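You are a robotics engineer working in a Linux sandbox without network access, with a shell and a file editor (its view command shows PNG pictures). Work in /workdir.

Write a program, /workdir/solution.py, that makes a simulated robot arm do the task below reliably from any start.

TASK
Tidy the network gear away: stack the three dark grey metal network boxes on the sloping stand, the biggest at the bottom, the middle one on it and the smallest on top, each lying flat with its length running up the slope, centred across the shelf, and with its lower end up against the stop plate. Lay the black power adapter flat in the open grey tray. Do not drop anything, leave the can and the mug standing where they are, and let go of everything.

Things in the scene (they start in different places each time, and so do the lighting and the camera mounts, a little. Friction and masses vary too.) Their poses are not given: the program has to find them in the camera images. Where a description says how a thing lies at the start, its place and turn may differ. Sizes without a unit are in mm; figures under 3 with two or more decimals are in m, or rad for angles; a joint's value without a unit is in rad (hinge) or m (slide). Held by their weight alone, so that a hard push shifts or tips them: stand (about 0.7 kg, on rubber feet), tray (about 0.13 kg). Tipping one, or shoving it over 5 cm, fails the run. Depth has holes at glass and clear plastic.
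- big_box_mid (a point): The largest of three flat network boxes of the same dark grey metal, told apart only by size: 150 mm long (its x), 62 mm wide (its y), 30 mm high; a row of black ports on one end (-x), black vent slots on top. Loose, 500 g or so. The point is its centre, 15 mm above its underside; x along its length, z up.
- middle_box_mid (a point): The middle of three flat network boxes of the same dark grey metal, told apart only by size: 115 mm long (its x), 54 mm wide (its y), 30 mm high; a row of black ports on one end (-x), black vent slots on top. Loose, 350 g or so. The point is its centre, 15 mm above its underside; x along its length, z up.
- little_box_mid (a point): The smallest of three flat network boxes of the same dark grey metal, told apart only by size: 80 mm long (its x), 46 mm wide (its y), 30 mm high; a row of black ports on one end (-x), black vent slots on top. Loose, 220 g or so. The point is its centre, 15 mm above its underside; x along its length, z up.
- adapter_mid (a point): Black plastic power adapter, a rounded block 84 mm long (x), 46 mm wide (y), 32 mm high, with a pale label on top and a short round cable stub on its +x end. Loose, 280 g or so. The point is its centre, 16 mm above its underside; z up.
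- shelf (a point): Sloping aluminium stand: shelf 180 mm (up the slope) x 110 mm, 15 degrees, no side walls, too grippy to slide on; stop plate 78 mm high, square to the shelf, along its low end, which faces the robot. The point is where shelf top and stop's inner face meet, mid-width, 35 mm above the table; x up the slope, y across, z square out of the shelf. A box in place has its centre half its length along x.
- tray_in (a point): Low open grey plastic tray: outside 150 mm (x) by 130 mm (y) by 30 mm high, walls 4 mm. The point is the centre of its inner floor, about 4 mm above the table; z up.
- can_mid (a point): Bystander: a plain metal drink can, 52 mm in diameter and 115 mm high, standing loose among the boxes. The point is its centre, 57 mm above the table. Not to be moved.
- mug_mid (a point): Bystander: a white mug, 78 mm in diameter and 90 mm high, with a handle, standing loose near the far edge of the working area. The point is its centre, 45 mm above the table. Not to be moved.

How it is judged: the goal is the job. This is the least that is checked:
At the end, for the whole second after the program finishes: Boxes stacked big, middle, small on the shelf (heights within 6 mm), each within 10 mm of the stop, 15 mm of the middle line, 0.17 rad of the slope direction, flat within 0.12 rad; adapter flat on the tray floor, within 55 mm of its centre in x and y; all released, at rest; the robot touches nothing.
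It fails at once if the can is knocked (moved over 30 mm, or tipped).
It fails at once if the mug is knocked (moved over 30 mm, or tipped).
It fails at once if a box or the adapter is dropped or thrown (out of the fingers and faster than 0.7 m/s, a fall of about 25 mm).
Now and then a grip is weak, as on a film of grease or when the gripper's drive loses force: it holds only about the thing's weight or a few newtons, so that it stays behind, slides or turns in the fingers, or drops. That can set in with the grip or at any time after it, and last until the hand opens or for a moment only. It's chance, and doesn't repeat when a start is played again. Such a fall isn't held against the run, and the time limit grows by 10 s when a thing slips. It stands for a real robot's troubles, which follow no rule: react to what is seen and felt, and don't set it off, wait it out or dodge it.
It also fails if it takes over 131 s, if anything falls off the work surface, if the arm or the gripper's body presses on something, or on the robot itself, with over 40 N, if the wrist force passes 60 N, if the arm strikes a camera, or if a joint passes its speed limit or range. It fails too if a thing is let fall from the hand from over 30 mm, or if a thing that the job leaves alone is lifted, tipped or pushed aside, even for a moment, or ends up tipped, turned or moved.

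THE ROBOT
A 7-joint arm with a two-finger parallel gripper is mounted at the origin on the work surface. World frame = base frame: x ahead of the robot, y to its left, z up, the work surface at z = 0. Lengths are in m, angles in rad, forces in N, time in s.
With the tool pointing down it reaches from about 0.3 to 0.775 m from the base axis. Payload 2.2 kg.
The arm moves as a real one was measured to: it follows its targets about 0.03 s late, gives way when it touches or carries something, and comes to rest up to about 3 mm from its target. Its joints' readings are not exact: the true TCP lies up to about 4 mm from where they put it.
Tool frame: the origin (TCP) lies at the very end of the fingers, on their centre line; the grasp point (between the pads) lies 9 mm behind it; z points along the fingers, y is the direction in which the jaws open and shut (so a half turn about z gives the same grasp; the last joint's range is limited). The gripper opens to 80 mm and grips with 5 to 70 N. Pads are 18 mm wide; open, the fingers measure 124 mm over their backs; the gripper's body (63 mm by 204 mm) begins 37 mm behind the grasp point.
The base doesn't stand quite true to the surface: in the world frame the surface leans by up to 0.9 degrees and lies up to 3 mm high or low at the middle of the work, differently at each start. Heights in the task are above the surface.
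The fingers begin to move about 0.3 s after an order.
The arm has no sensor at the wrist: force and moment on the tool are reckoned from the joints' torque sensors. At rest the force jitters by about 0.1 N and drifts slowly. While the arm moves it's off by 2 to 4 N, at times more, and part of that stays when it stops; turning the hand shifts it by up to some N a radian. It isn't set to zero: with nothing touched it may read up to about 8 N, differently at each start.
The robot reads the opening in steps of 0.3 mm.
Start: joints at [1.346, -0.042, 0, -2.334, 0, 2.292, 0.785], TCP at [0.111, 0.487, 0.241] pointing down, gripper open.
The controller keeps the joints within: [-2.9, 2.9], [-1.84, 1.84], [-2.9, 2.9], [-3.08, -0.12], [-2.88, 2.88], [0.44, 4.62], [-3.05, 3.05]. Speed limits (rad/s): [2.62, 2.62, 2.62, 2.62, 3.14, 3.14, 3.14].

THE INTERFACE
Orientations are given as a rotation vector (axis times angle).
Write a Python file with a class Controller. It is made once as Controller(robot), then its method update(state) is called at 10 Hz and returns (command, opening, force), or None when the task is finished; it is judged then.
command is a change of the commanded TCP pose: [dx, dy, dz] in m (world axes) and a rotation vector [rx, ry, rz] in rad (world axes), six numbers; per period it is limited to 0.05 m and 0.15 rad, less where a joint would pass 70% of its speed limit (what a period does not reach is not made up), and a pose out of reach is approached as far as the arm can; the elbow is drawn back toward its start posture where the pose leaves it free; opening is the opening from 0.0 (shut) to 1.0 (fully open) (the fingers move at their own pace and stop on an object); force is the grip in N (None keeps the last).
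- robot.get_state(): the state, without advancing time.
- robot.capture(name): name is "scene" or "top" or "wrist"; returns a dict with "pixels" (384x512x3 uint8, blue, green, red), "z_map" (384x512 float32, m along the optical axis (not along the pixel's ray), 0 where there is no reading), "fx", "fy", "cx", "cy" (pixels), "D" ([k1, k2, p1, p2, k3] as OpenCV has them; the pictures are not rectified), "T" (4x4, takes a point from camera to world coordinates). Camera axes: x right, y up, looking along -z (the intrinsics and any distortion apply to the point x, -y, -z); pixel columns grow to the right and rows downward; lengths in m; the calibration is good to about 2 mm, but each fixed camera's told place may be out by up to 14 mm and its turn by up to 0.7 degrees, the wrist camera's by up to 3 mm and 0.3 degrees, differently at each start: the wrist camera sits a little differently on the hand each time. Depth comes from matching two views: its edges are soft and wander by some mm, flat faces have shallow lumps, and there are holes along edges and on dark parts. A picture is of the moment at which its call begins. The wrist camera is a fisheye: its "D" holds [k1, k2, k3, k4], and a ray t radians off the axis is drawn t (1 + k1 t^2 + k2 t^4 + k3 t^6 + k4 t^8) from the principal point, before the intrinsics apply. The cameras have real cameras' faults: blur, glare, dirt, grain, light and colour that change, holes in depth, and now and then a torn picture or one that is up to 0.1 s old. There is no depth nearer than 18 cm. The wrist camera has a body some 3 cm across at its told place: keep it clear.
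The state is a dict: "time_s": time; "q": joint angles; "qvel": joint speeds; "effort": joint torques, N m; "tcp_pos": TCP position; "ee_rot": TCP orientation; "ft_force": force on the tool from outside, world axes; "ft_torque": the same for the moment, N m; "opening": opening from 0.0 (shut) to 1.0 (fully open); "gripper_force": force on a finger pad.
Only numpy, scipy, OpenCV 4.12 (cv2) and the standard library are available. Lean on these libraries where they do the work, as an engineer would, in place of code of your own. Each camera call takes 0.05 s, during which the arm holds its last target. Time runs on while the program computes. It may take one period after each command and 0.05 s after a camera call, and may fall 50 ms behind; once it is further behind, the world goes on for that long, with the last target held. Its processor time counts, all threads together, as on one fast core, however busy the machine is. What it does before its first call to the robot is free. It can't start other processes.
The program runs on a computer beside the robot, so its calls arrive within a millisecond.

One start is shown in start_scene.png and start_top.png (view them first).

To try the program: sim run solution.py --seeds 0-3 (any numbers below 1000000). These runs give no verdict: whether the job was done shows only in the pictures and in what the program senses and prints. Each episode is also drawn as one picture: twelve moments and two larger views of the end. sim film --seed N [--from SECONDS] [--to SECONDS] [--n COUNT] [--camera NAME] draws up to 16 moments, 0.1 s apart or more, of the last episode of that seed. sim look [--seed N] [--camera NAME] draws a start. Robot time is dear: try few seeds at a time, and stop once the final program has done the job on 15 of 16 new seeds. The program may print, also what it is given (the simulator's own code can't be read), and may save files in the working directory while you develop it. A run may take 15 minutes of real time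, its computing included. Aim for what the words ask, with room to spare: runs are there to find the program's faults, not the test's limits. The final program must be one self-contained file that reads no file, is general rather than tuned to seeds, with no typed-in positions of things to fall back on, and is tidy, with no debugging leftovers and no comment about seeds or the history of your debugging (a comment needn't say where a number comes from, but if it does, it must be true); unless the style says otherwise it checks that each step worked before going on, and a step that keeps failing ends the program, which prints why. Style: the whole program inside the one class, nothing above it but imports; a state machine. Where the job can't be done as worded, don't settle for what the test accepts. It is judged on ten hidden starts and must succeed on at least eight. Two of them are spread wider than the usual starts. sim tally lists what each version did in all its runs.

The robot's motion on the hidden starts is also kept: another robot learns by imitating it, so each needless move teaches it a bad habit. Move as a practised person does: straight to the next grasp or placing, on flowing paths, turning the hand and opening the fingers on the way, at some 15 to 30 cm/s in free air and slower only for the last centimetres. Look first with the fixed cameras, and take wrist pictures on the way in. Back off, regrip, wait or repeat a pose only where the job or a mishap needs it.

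View /workdir/start_scene.png

View /workdir/start_top.png

```bash
cd /workdir; ls -la; sim --help; sim run --help; sim film --help; sim look --help; nproc; python3 -c "import cv2,scipy,numpy;print(cv2.__version__,scipy.__version__,numpy.__version__)"; python3 -c "import matplotlib"
```

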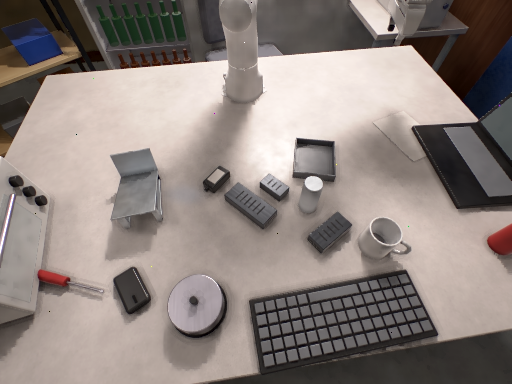

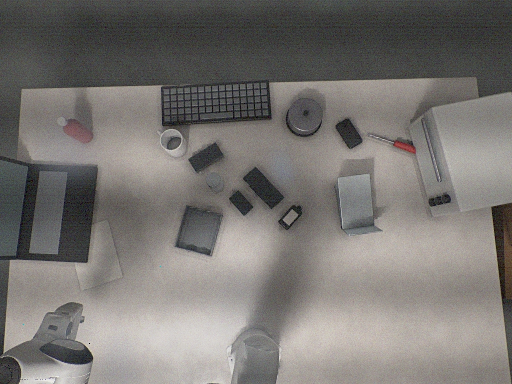

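```text
total 616
drwxr-xr-x  3 agent agent   4096 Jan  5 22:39 .
drwxr-xr-x 23 root  root    4096 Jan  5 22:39 ..
drwxr-xr-x  2 agent agent   4096 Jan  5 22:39 pics
-rw-r--r--  1 agent agent 243196 Jan  1  1970 start_scene.png
-rw-r--r--  1 agent agent 372118 Jan  1  1970 start_top.png
usage: sim [-h] {run,look,film,tally} ...

positional arguments:
  {run,look,film,tally}

options:
  -h, --help            show this help message and exit
usage: sim run [-h] [--seeds SEEDS] [--film] program

positional arguments:
  program

options:
  -h, --help     show this help message and exit
  --seeds SEEDS
  --film
usage: sim film [-h] [--seed SEED] [--from START] [--to STOP] [--n N]
                [--camera CAMERA]

options:
  -h, --help       show this help message and exit
  --seed SEED
  --from START
  --to STOP
  --n N
  --camera CAMERA
usage: sim look [-h] [--seed SEED] [--camera CAMERA]

options:
  -h, --help       show this help message and exit
  --seed SEED
  --camera CAMERA
4
4.12.0 1.16.1 2.3.5
Traceback (most recent call last):
  File "<string>", line 1, in <module>
    import matplotlib
ModuleNotFoundError: No module named 'matplotlib'
```

```bash
cd /workdir; mkdir -p data; cat > dump.py <<'E'
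import numpy as np, pickle, time, os
class Controller:
    def __init__(s, robot): s.r=robot
    def update(s, st):
        d={'state':st}
        for k in range(2):
          for n in ('scene','top','wrist'):
            d[n+str(k)]=s.r.capture(n)
        i=0
        h=abs(int(d['top0']['T'][0,3]*1e7))
        pickle.dump(d,open(f'/workdir/data/s{h}.pkl','wb'))
        print('saved',h)
        return None
E
sim run dump.py --seeds 0-11; ls data pics; sim tally
```

```text
seed 0: ran (1.6 s)
  peaks (forces smoothed over 0.04 s; joint_speed as a share of its limit): {'wrist_N': 0.03, 'joint_speed': 0.0}
  printed:
    saved 3728854
seed 1: ran (1.6 s)
  peaks (forces smoothed over 0.04 s; joint_speed as a share of its limit): {'wrist_N': 0.02, 'joint_speed': 0.0}
  printed:
    saved 3615719
seed 2: ran (1.6 s)
  peaks (forces smoothed over 0.04 s; joint_speed as a share of its limit): {'wrist_N': 0.02, 'joint_speed': 0.0}
  printed:
    saved 3600664
seed 3: ran (1.6 s)
  peaks (forces smoothed over 0.04 s; joint_speed as a share of its limit): {'wrist_N': 0.03, 'joint_speed': 0.0}
  printed:
    saved 3558535
seed 4: ran (1.6 s)
  peaks (forces smoothed over 0.04 s; joint_speed as a share of its limit): {'wrist_N': 0.05, 'joint_speed': 0.0}
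  printed:
    saved 3595057
seed 5: ran (1.6 s)
  peaks (forces smoothed over 0.04 s; joint_speed as a share of its limit): {'wrist_N': 0.03, 'joint_speed': 0.0}
  printed:
    saved 3596142
seed 6: ran (1.6 s)
  peaks (forces smoothed over 0.04 s; joint_speed as a share of its limit): {'wrist_N': 0.02, 'joint_speed': 0.0}
  printed:
    saved 3970055
seed 7: ran (1.6 s)
  peaks (forces smoothed over 0.04 s; joint_speed as a share of its limit): {'wrist_N': 0.02, 'joint_speed': 0.0}
  printed:
    saved 3307444
seed 8: ran (1.6 s)
  peaks (forces smoothed over 0.04 s; joint_speed as a share of its limit): {'wrist_N': 0.03, 'joint_speed': 0.0}
  printed:
    saved 3879874
seed 9: ran (1.6 s)
  peaks (forces smoothed over 0.04 s; joint_speed as a share of its limit): {'wrist_N': 0.02, 'joint_speed': 0.0}
  printed:
    saved 3781448
seed 10: ran (1.6 s)
  peaks (forces smoothed over 0.04 s; joint_speed as a share of its limit): {'wrist_N': 0.03, 'joint_speed': 0.0}
  printed:
    saved 4003217
seed 11: ran (1.6 s)
  peaks (forces smoothed over 0.04 s; joint_speed as a share of its limit): {'wrist_N': 0.02, 'joint_speed': 0.0}
  printed:
    saved 3441291
12 run
data:
s3307444.pkl
s3441291.pkl
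s3558535.pkl
s3595057.pkl
s3596142.pkl
s3600664.pkl
s3615719.pkl
s3728854.pkl
s3781448.pkl
s3879874.pkl
s3970055.pkl
s4003217.pkl

pics:
version 1, dump.py: 12 runs, on seeds 0-11; peak wrist force 0 N, highest fall 0 mm, largest shift of a thing to be left alone 0 mm
The program as it stands hasn't run.
```

```bash
cd /workdir/data; i=0; for h in 3728854 3615719 3600664 3558535 3595057 3596142 3970055 3307444 3879874 3781448 4003217 3441291; do [ -f s$h.pkl ] && mv s$h.pkl start$i.pkl; i=$((i+1)); done; cd ..
cat > v.py <<'E'
import pickle,numpy as np,cv2
np.set_printoptions(precision=4,suppress=True)
D=[pickle.load(open(f'data/start{i}.pkl','rb')) for i in range(12)]
print(D[0]['state'])
for n in('scene','top','wrist'):
    for d in D[:2]:
        c=d[n+'0'];print(n,{k:v for k,v in c.items() if k not in('pixels','z_map')})
    cv2.imwrite(f'pics/all_{n}.png',np.vstack([np.hstack([D[r*3+k][n+'0']['pixels'] for k in range(3)]) for r in range(4)]))
E
python3 v.py
```

View /workdir/pics/all_top.png

View /workdir/pics/all_scene.png

View /workdir/pics/all_wrist.png

```text
{'time_s': 0.0, 'q': array([ 1.3457, -0.0425,  0.0001, -2.3366,  0.    ,  2.2922,  0.7854]), 'qvel': array([-0.0022, -0.0008, -0.0019, -0.0006,  0.0007,  0.0032,  0.0003]), 'effort': array([  1.1806, -29.1911,   1.1219,  22.1608,   0.8014,   2.1108,
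        -0.0972]), 'tcp_pos': array([0.1113, 0.4865, 0.2406]), 'ee_rot': array([ 2.4559,  1.9573, -0.0023]), 'ft_force': array([ 2.7108,  3.0002, -4.8844]), 'ft_torque': array([ 0.3949, -0.6656, -0.1917]), 'gripper_force': 0.0, 'opening': 0.9991428571428571}
scene {'fx': 262.3644444444445, 'fy': 262.3644444444445, 'cx': 255.5, 'cy': 191.5, 'D': array([-0.0058,  0.0002,  0.    ,  0.    ,  0.    ]), 'T': array([[ 0.2227, -0.8282,  0.5143,  0.9036],
       [ 0.9747,  0.1803, -0.1318, -0.1076],
       [ 0.0164,  0.5307,  0.8474,  0.6974],
       [ 0.    ,  0.    ,  0.    ,  1.    ]])}
scene {'fx': 262.3644444444445, 'fy': 262.3644444444445, 'cx': 255.5, 'cy': 191.5, 'D': array([-0.0058,  0.0002,  0.    ,  0.    ,  0.    ]), 'T': array([[ 0.2893, -0.7905,  0.5399,  0.9177],
       [ 0.9572,  0.2356, -0.1681, -0.1203],
       [ 0.0057,  0.5654,  0.8248,  0.6447],
       [ 0.    ,  0.    ,  0.    ,  1.    ]])}
top {'fx': 368.656, 'fy': 368.656, 'cx': 255.5, 'cy': 191.5, 'D': array([-0.,  0.,  0.,  0.,  0.]), 'T': array([[-0.013 ,  0.9908, -0.1346,  0.3729],
       [-0.9999, -0.0139, -0.0056, -0.0302],
       [-0.0074,  0.1345,  0.9909,  1.309 ],
       [ 0.    ,  0.    ,  0.    ,  1.    ]])}
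top {'fx': 368.656, 'fy': 368.656, 'cx': 255.5, 'cy': 191.5, 'D': array([-0.,  0.,  0.,  0.,  0.]), 'T': array([[-0.0198,  0.9911, -0.1313,  0.3616],
       [-0.9998, -0.0207, -0.0055, -0.0046],
       [-0.0082,  0.1312,  0.9913,  1.3231],
       [ 0.    ,  0.    ,  0.    ,  1.    ]])}
wrist {'fx': 197.62560000000002, 'fy': 197.7024, 'cx': 255.1352, 'cy': 193.04240000000001, 'D': array([-0.0224,  0.0043, -0.0032,  0.0003]), 'T': array([[ 0.9748,  0.2071,  0.0834,  0.1406],
       [-0.2233,  0.9033,  0.3664,  0.5644],
       [ 0.0005, -0.3758,  0.9267,  0.333 ],
       [ 0.    ,  0.    ,  0.    ,  1.    ]])}
wrist {'fx': 197.62560000000002, 'fy': 197.7024, 'cx': 255.1352, 'cy': 193.04240000000001, 'D': array([-0.0224,  0.0043, -0.0032,  0.0003]), 'T': array([[ 0.9748,  0.207 ,  0.0834,  0.1406],
       [-0.2232,  0.9033,  0.3664,  0.5644],
       [ 0.0005, -0.3758,  0.9267,  0.333 ],
       [ 0.    ,  0.    ,  0.    ,  1.    ]])}
```

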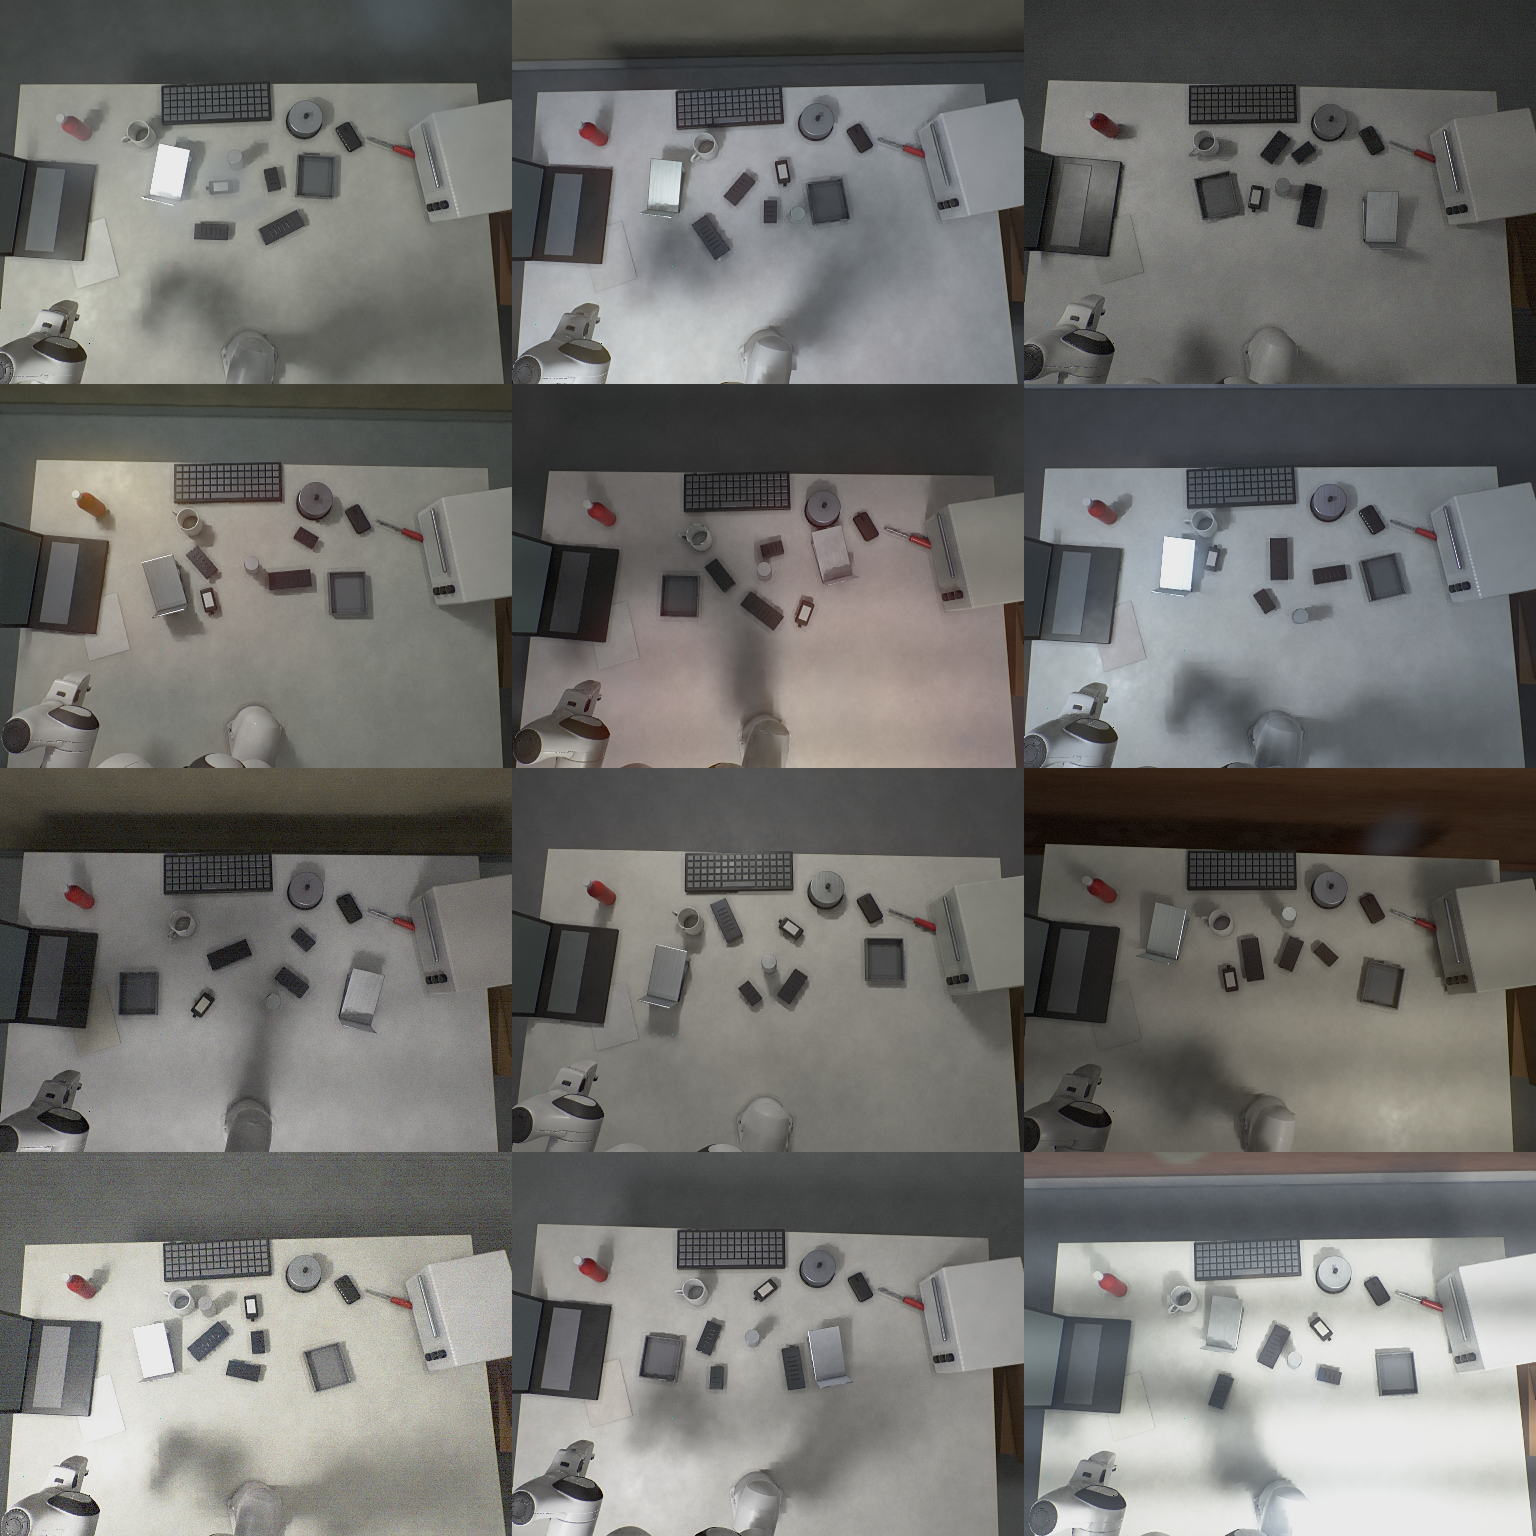

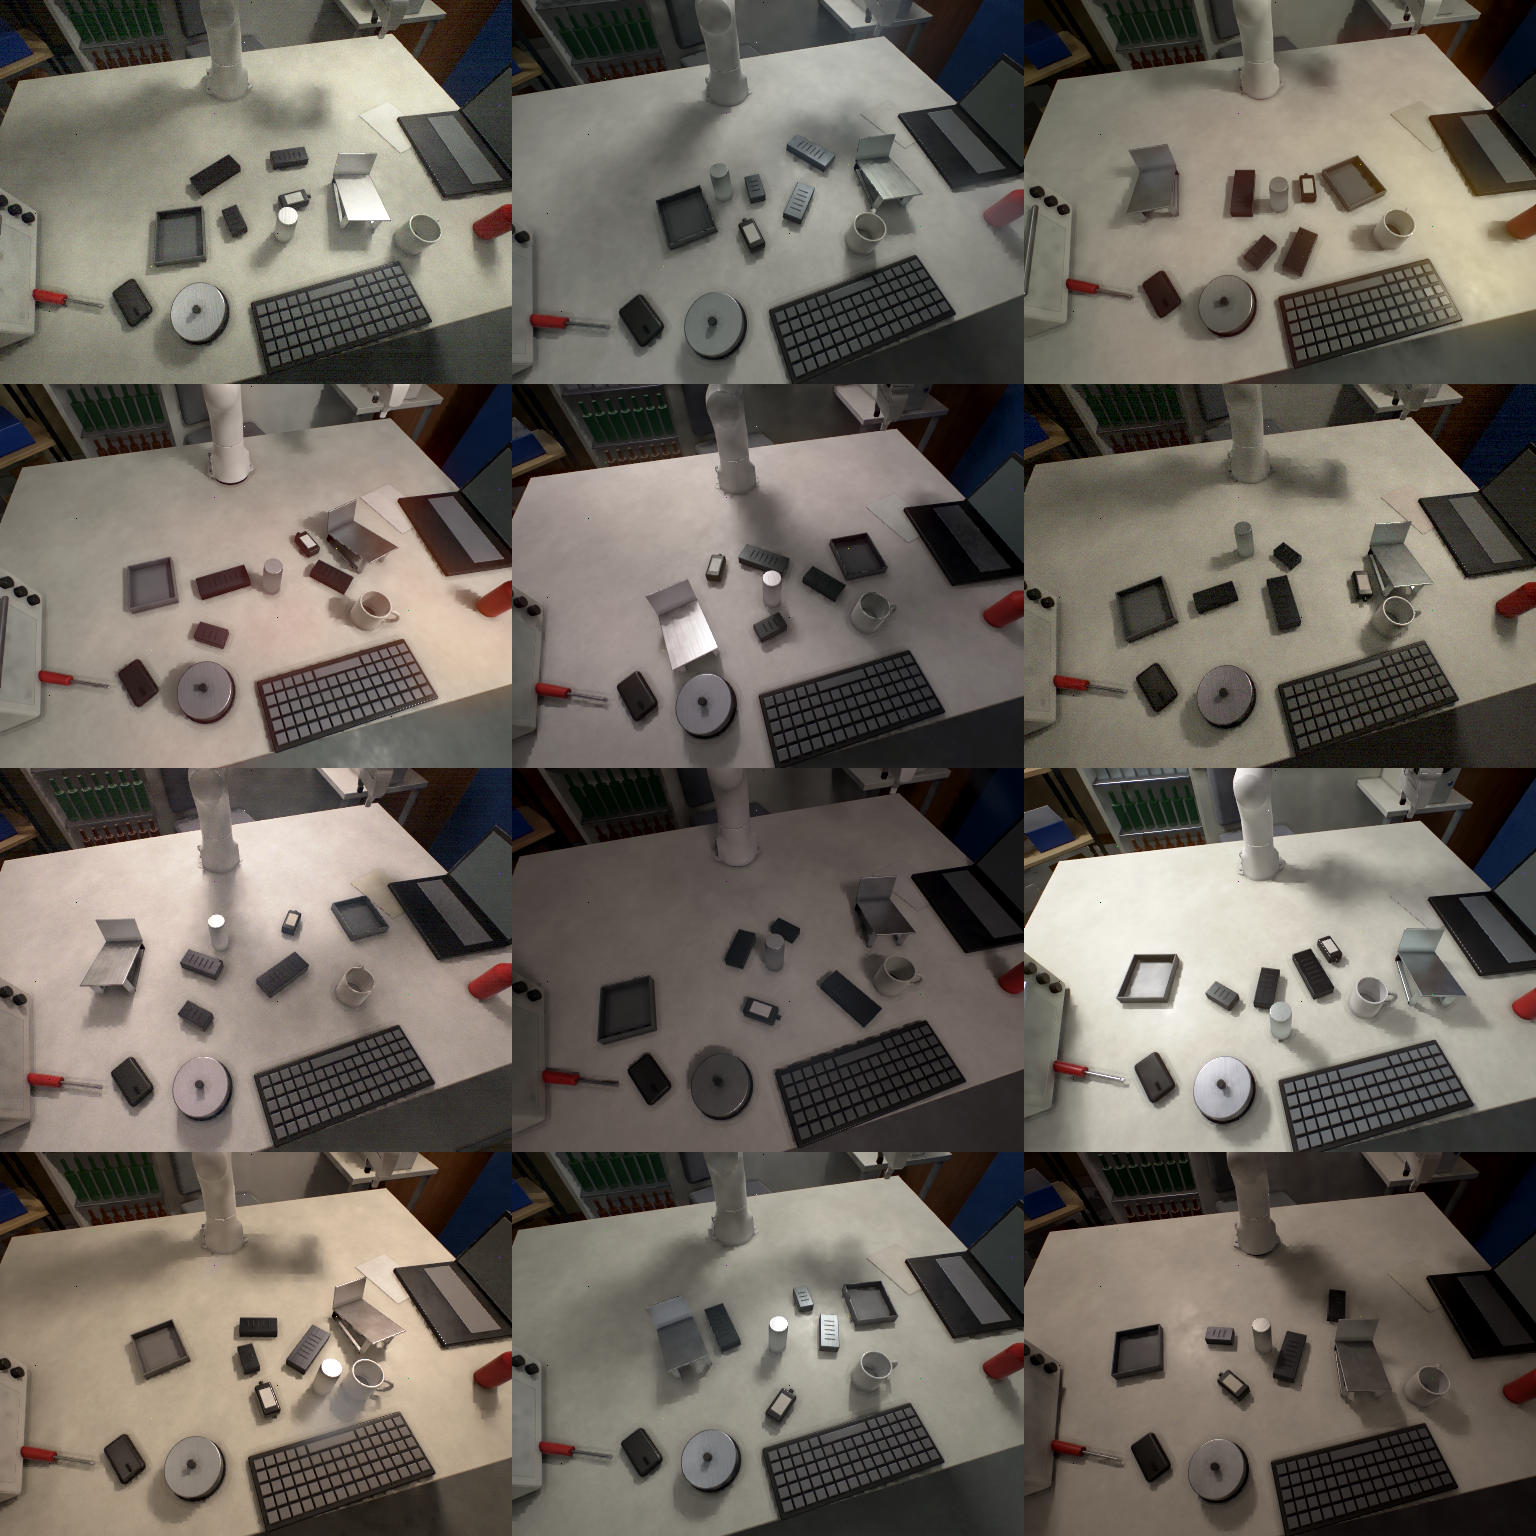

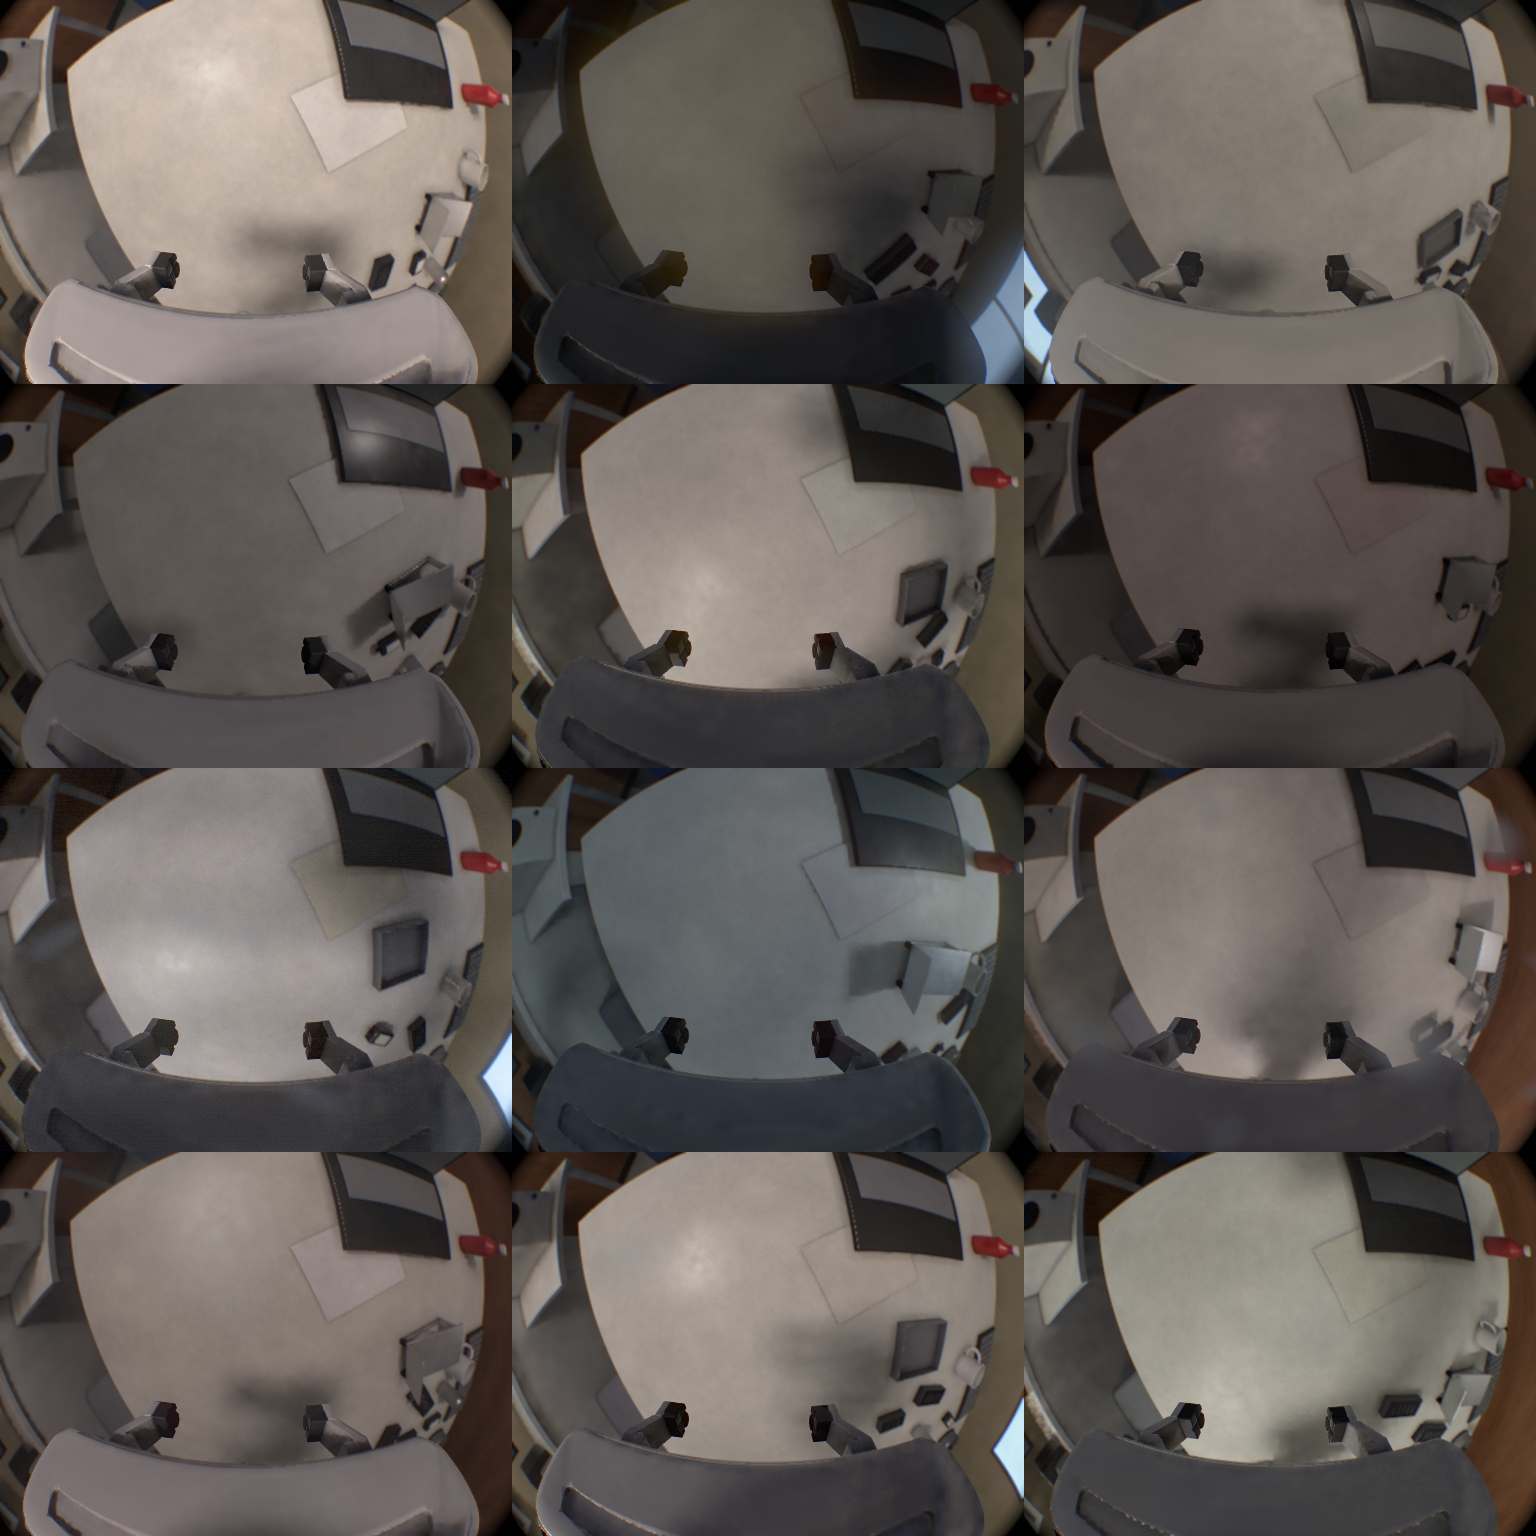

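```bash
cd /workdir; cat > lib.py <<'E'
import pickle,numpy as np,cv2
np.set_printoptions(precision=4,suppress=True,linewidth=160)
def rays(c):
    u,v=np.meshgrid(np.arange(512.),np.arange(384.));p=np.stack([u,v],-1).reshape(-1,1,2)
    K=np.array([[c['fx'],0,c['cx']],[0,c['fy'],c['cy']],[0,0,1]])
    n=(cv2.fisheye.undistortPoints(p,K,np.array(c['D'])) if len(c['D'])==4 else cv2.undistortPoints(p,K,np.array(c['D']))).reshape(384,512,2)
    return np.dstack([n[...,0],-n[...,1],-np.ones((384,512))])
def cloud(c):
    P=(rays(c)*c['z_map'][...,None])@c['T'][:3,:3].T+c['T'][:3,3]
    return P,c['z_map']>0
def plane(P,ok):
    m=ok&(P[...,0]>.15)&(P[...,0]<.8)&(abs(P[...,1])<.5)&(abs(P[...,2])<.05)
    Q=P[m];A=np.c_[Q[:,:2],np.ones(len(Q))];w=np.ones(len(Q),bool)
    for t in(.02,.01,.006,.004):
        co=np.linalg.lstsq(A[w],Q[w,2],rcond=None)[0];r=Q[:,2]-A@co;w=abs(r)<t
    return co,r[abs(r)<.01].std()
def col(h,ok,lo=-.01,hi=.12):
    im=cv2.applyColorMap(np.uint8(np.clip((h-lo)/(hi-lo),0,1)*255),cv2.COLORMAP_TURBO);im[~ok]=255;return im
E
cat > v.py <<'E'
from lib import *
D=[pickle.load(open(f'data/start{i}.pkl','rb')) for i in range(12)]
for n in('scene','top','wrist'):
    ims=[]
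    for d in D:
        c=d[n+'0'];P,ok=cloud(c);co,s=plane(P,ok);print(n,co,co@[.5,0,1],s)
        h=P[...,2]-P[...,:2]@co[:2]-co[2]
        im=col(h,ok)
        if n=='top': im=cv2.resize(im[80:290,110:410],None,fx=2,fy=2,interpolation=0)
        ims.append(im)
    cv2.imwrite(f'pics/all_{n}.png',np.vstack([np.hstack(ims[r*3:r*3+3]) for r in range(3 if n!='wrist' else 1)]))
E
python3 v.py
```

View /workdir/pics/all_top.png

View /workdir/pics/all_scene.png

View /workdir/pics/all_wrist.png

```text
scene [-0.0077  0.0168  0.0203] 0.016417805371029874 0.0018131908322141115
scene [-0.0107  0.0053 -0.0018] -0.0071607074955094335 0.0017672079424546998
scene [ 0.0027  0.0218 -0.0079] -0.006507398435194164 0.0017836738028290844
scene [ 0.0174  0.0001 -0.0177] -0.009022167666962583 0.0018200498556969554
scene [-0.0154 -0.0017  0.0215] 0.01375546468492328 0.0017069873801840792
scene [-0.0052  0.0077  0.0026] -4.183066379264983e-06 0.0018336657024975826
scene [-0.0064  0.0045  0.0076] 0.004451227388623939 0.0017262620845272794
scene [0.0003 0.0153 0.0048] 0.004972956880294412 0.0017639039286699387
scene [ 0.0013 -0.01   -0.0068] -0.006139381617079609 0.0017932271293973545
scene [-0.0066  0.0035  0.0013] -0.002032222508798723 0.0017606110582673133
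scene [-0.0049  0.0116  0.0053] 0.0028381671862904682 0.00167339505454027
scene [ 0.     -0.0079 -0.007 ] -0.006955265482647809 0.001769318606961496
top [-0.0027  0.0103  0.0099] 0.008506461495507732 0.003028889231056709
top [-0.0154  0.0098 -0.0015] -0.009202874262880495 0.0031612321816824602
top [0.0075 0.0132 0.0058] 0.009501616561176332 0.0031080713650228488
top [ 0.0126 -0.004  -0.0068] -0.0005363671859922097 0.003172103943042203
top [-0.0129 -0.0012 -0.003 ] -0.009428462298825704 0.0031648371393488126
top [-0.0002  0.0126 -0.008 ] -0.008129965709620091 0.0031090792439101276
top [-0.0093 -0.0052  0.0086] 0.003968662367666674 0.003066341699472167
top [ 0.0161  0.0112 -0.0081] -3.441012740469998e-05 0.0030898623568874524
top [-0.0054 -0.0021  0.0072] 0.0045053203082196895 0.0030823471913532146
top [-0.0084 -0.0068  0.0035] -0.0007641073435498387 0.0031380576445736294
top [-0.013   0.0152  0.007 ] 0.000450521227195853 0.003140808569766086
top [-0.0011 -0.0068 -0.0034] -0.003882501619913742 0.0031672490281363735
wrist [-0.0126  0.007   0.0063] 4.811260616692601e-05 0.001535770766983915
wrist [-0.0223 -0.0034  0.0089] -0.0022304795474299838 0.0015304133443824986
wrist [-0.0024  0.007   0.0012] -3.6488392035853535e-05 0.001676075732487818
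wrist [ 0.0043  0.0017 -0.007 ] -0.004873428978929041 0.0015686519146492386
wrist [-0.0179 -0.0059  0.0079] -0.0010194084142821289 0.0018540542663182348
wrist [-0.0076  0.0117  0.    ] -0.003729762612156135 0.001402016727718823
wrist [-0.0203  0.0013  0.0129] 0.002718889971756377 0.0019187593300653224
wrist [-0.0013  0.0075  0.0025] 0.0018645768606087127 0.0015062033364008772
wrist [-0.0107 -0.0044  0.0054] 4.8897033065676936e-05 0.0014423730768320278
wrist [-0.0164 -0.0042  0.0062] -0.0020153440017212816 0.0015278584568963888
wrist [-0.02    0.0051  0.007 ] -0.0030115923587740196 0.0019300501267882025
wrist [ 0.0015 -0.0086 -0.0046] -0.003789202260542568 0.0015322604802492593
```

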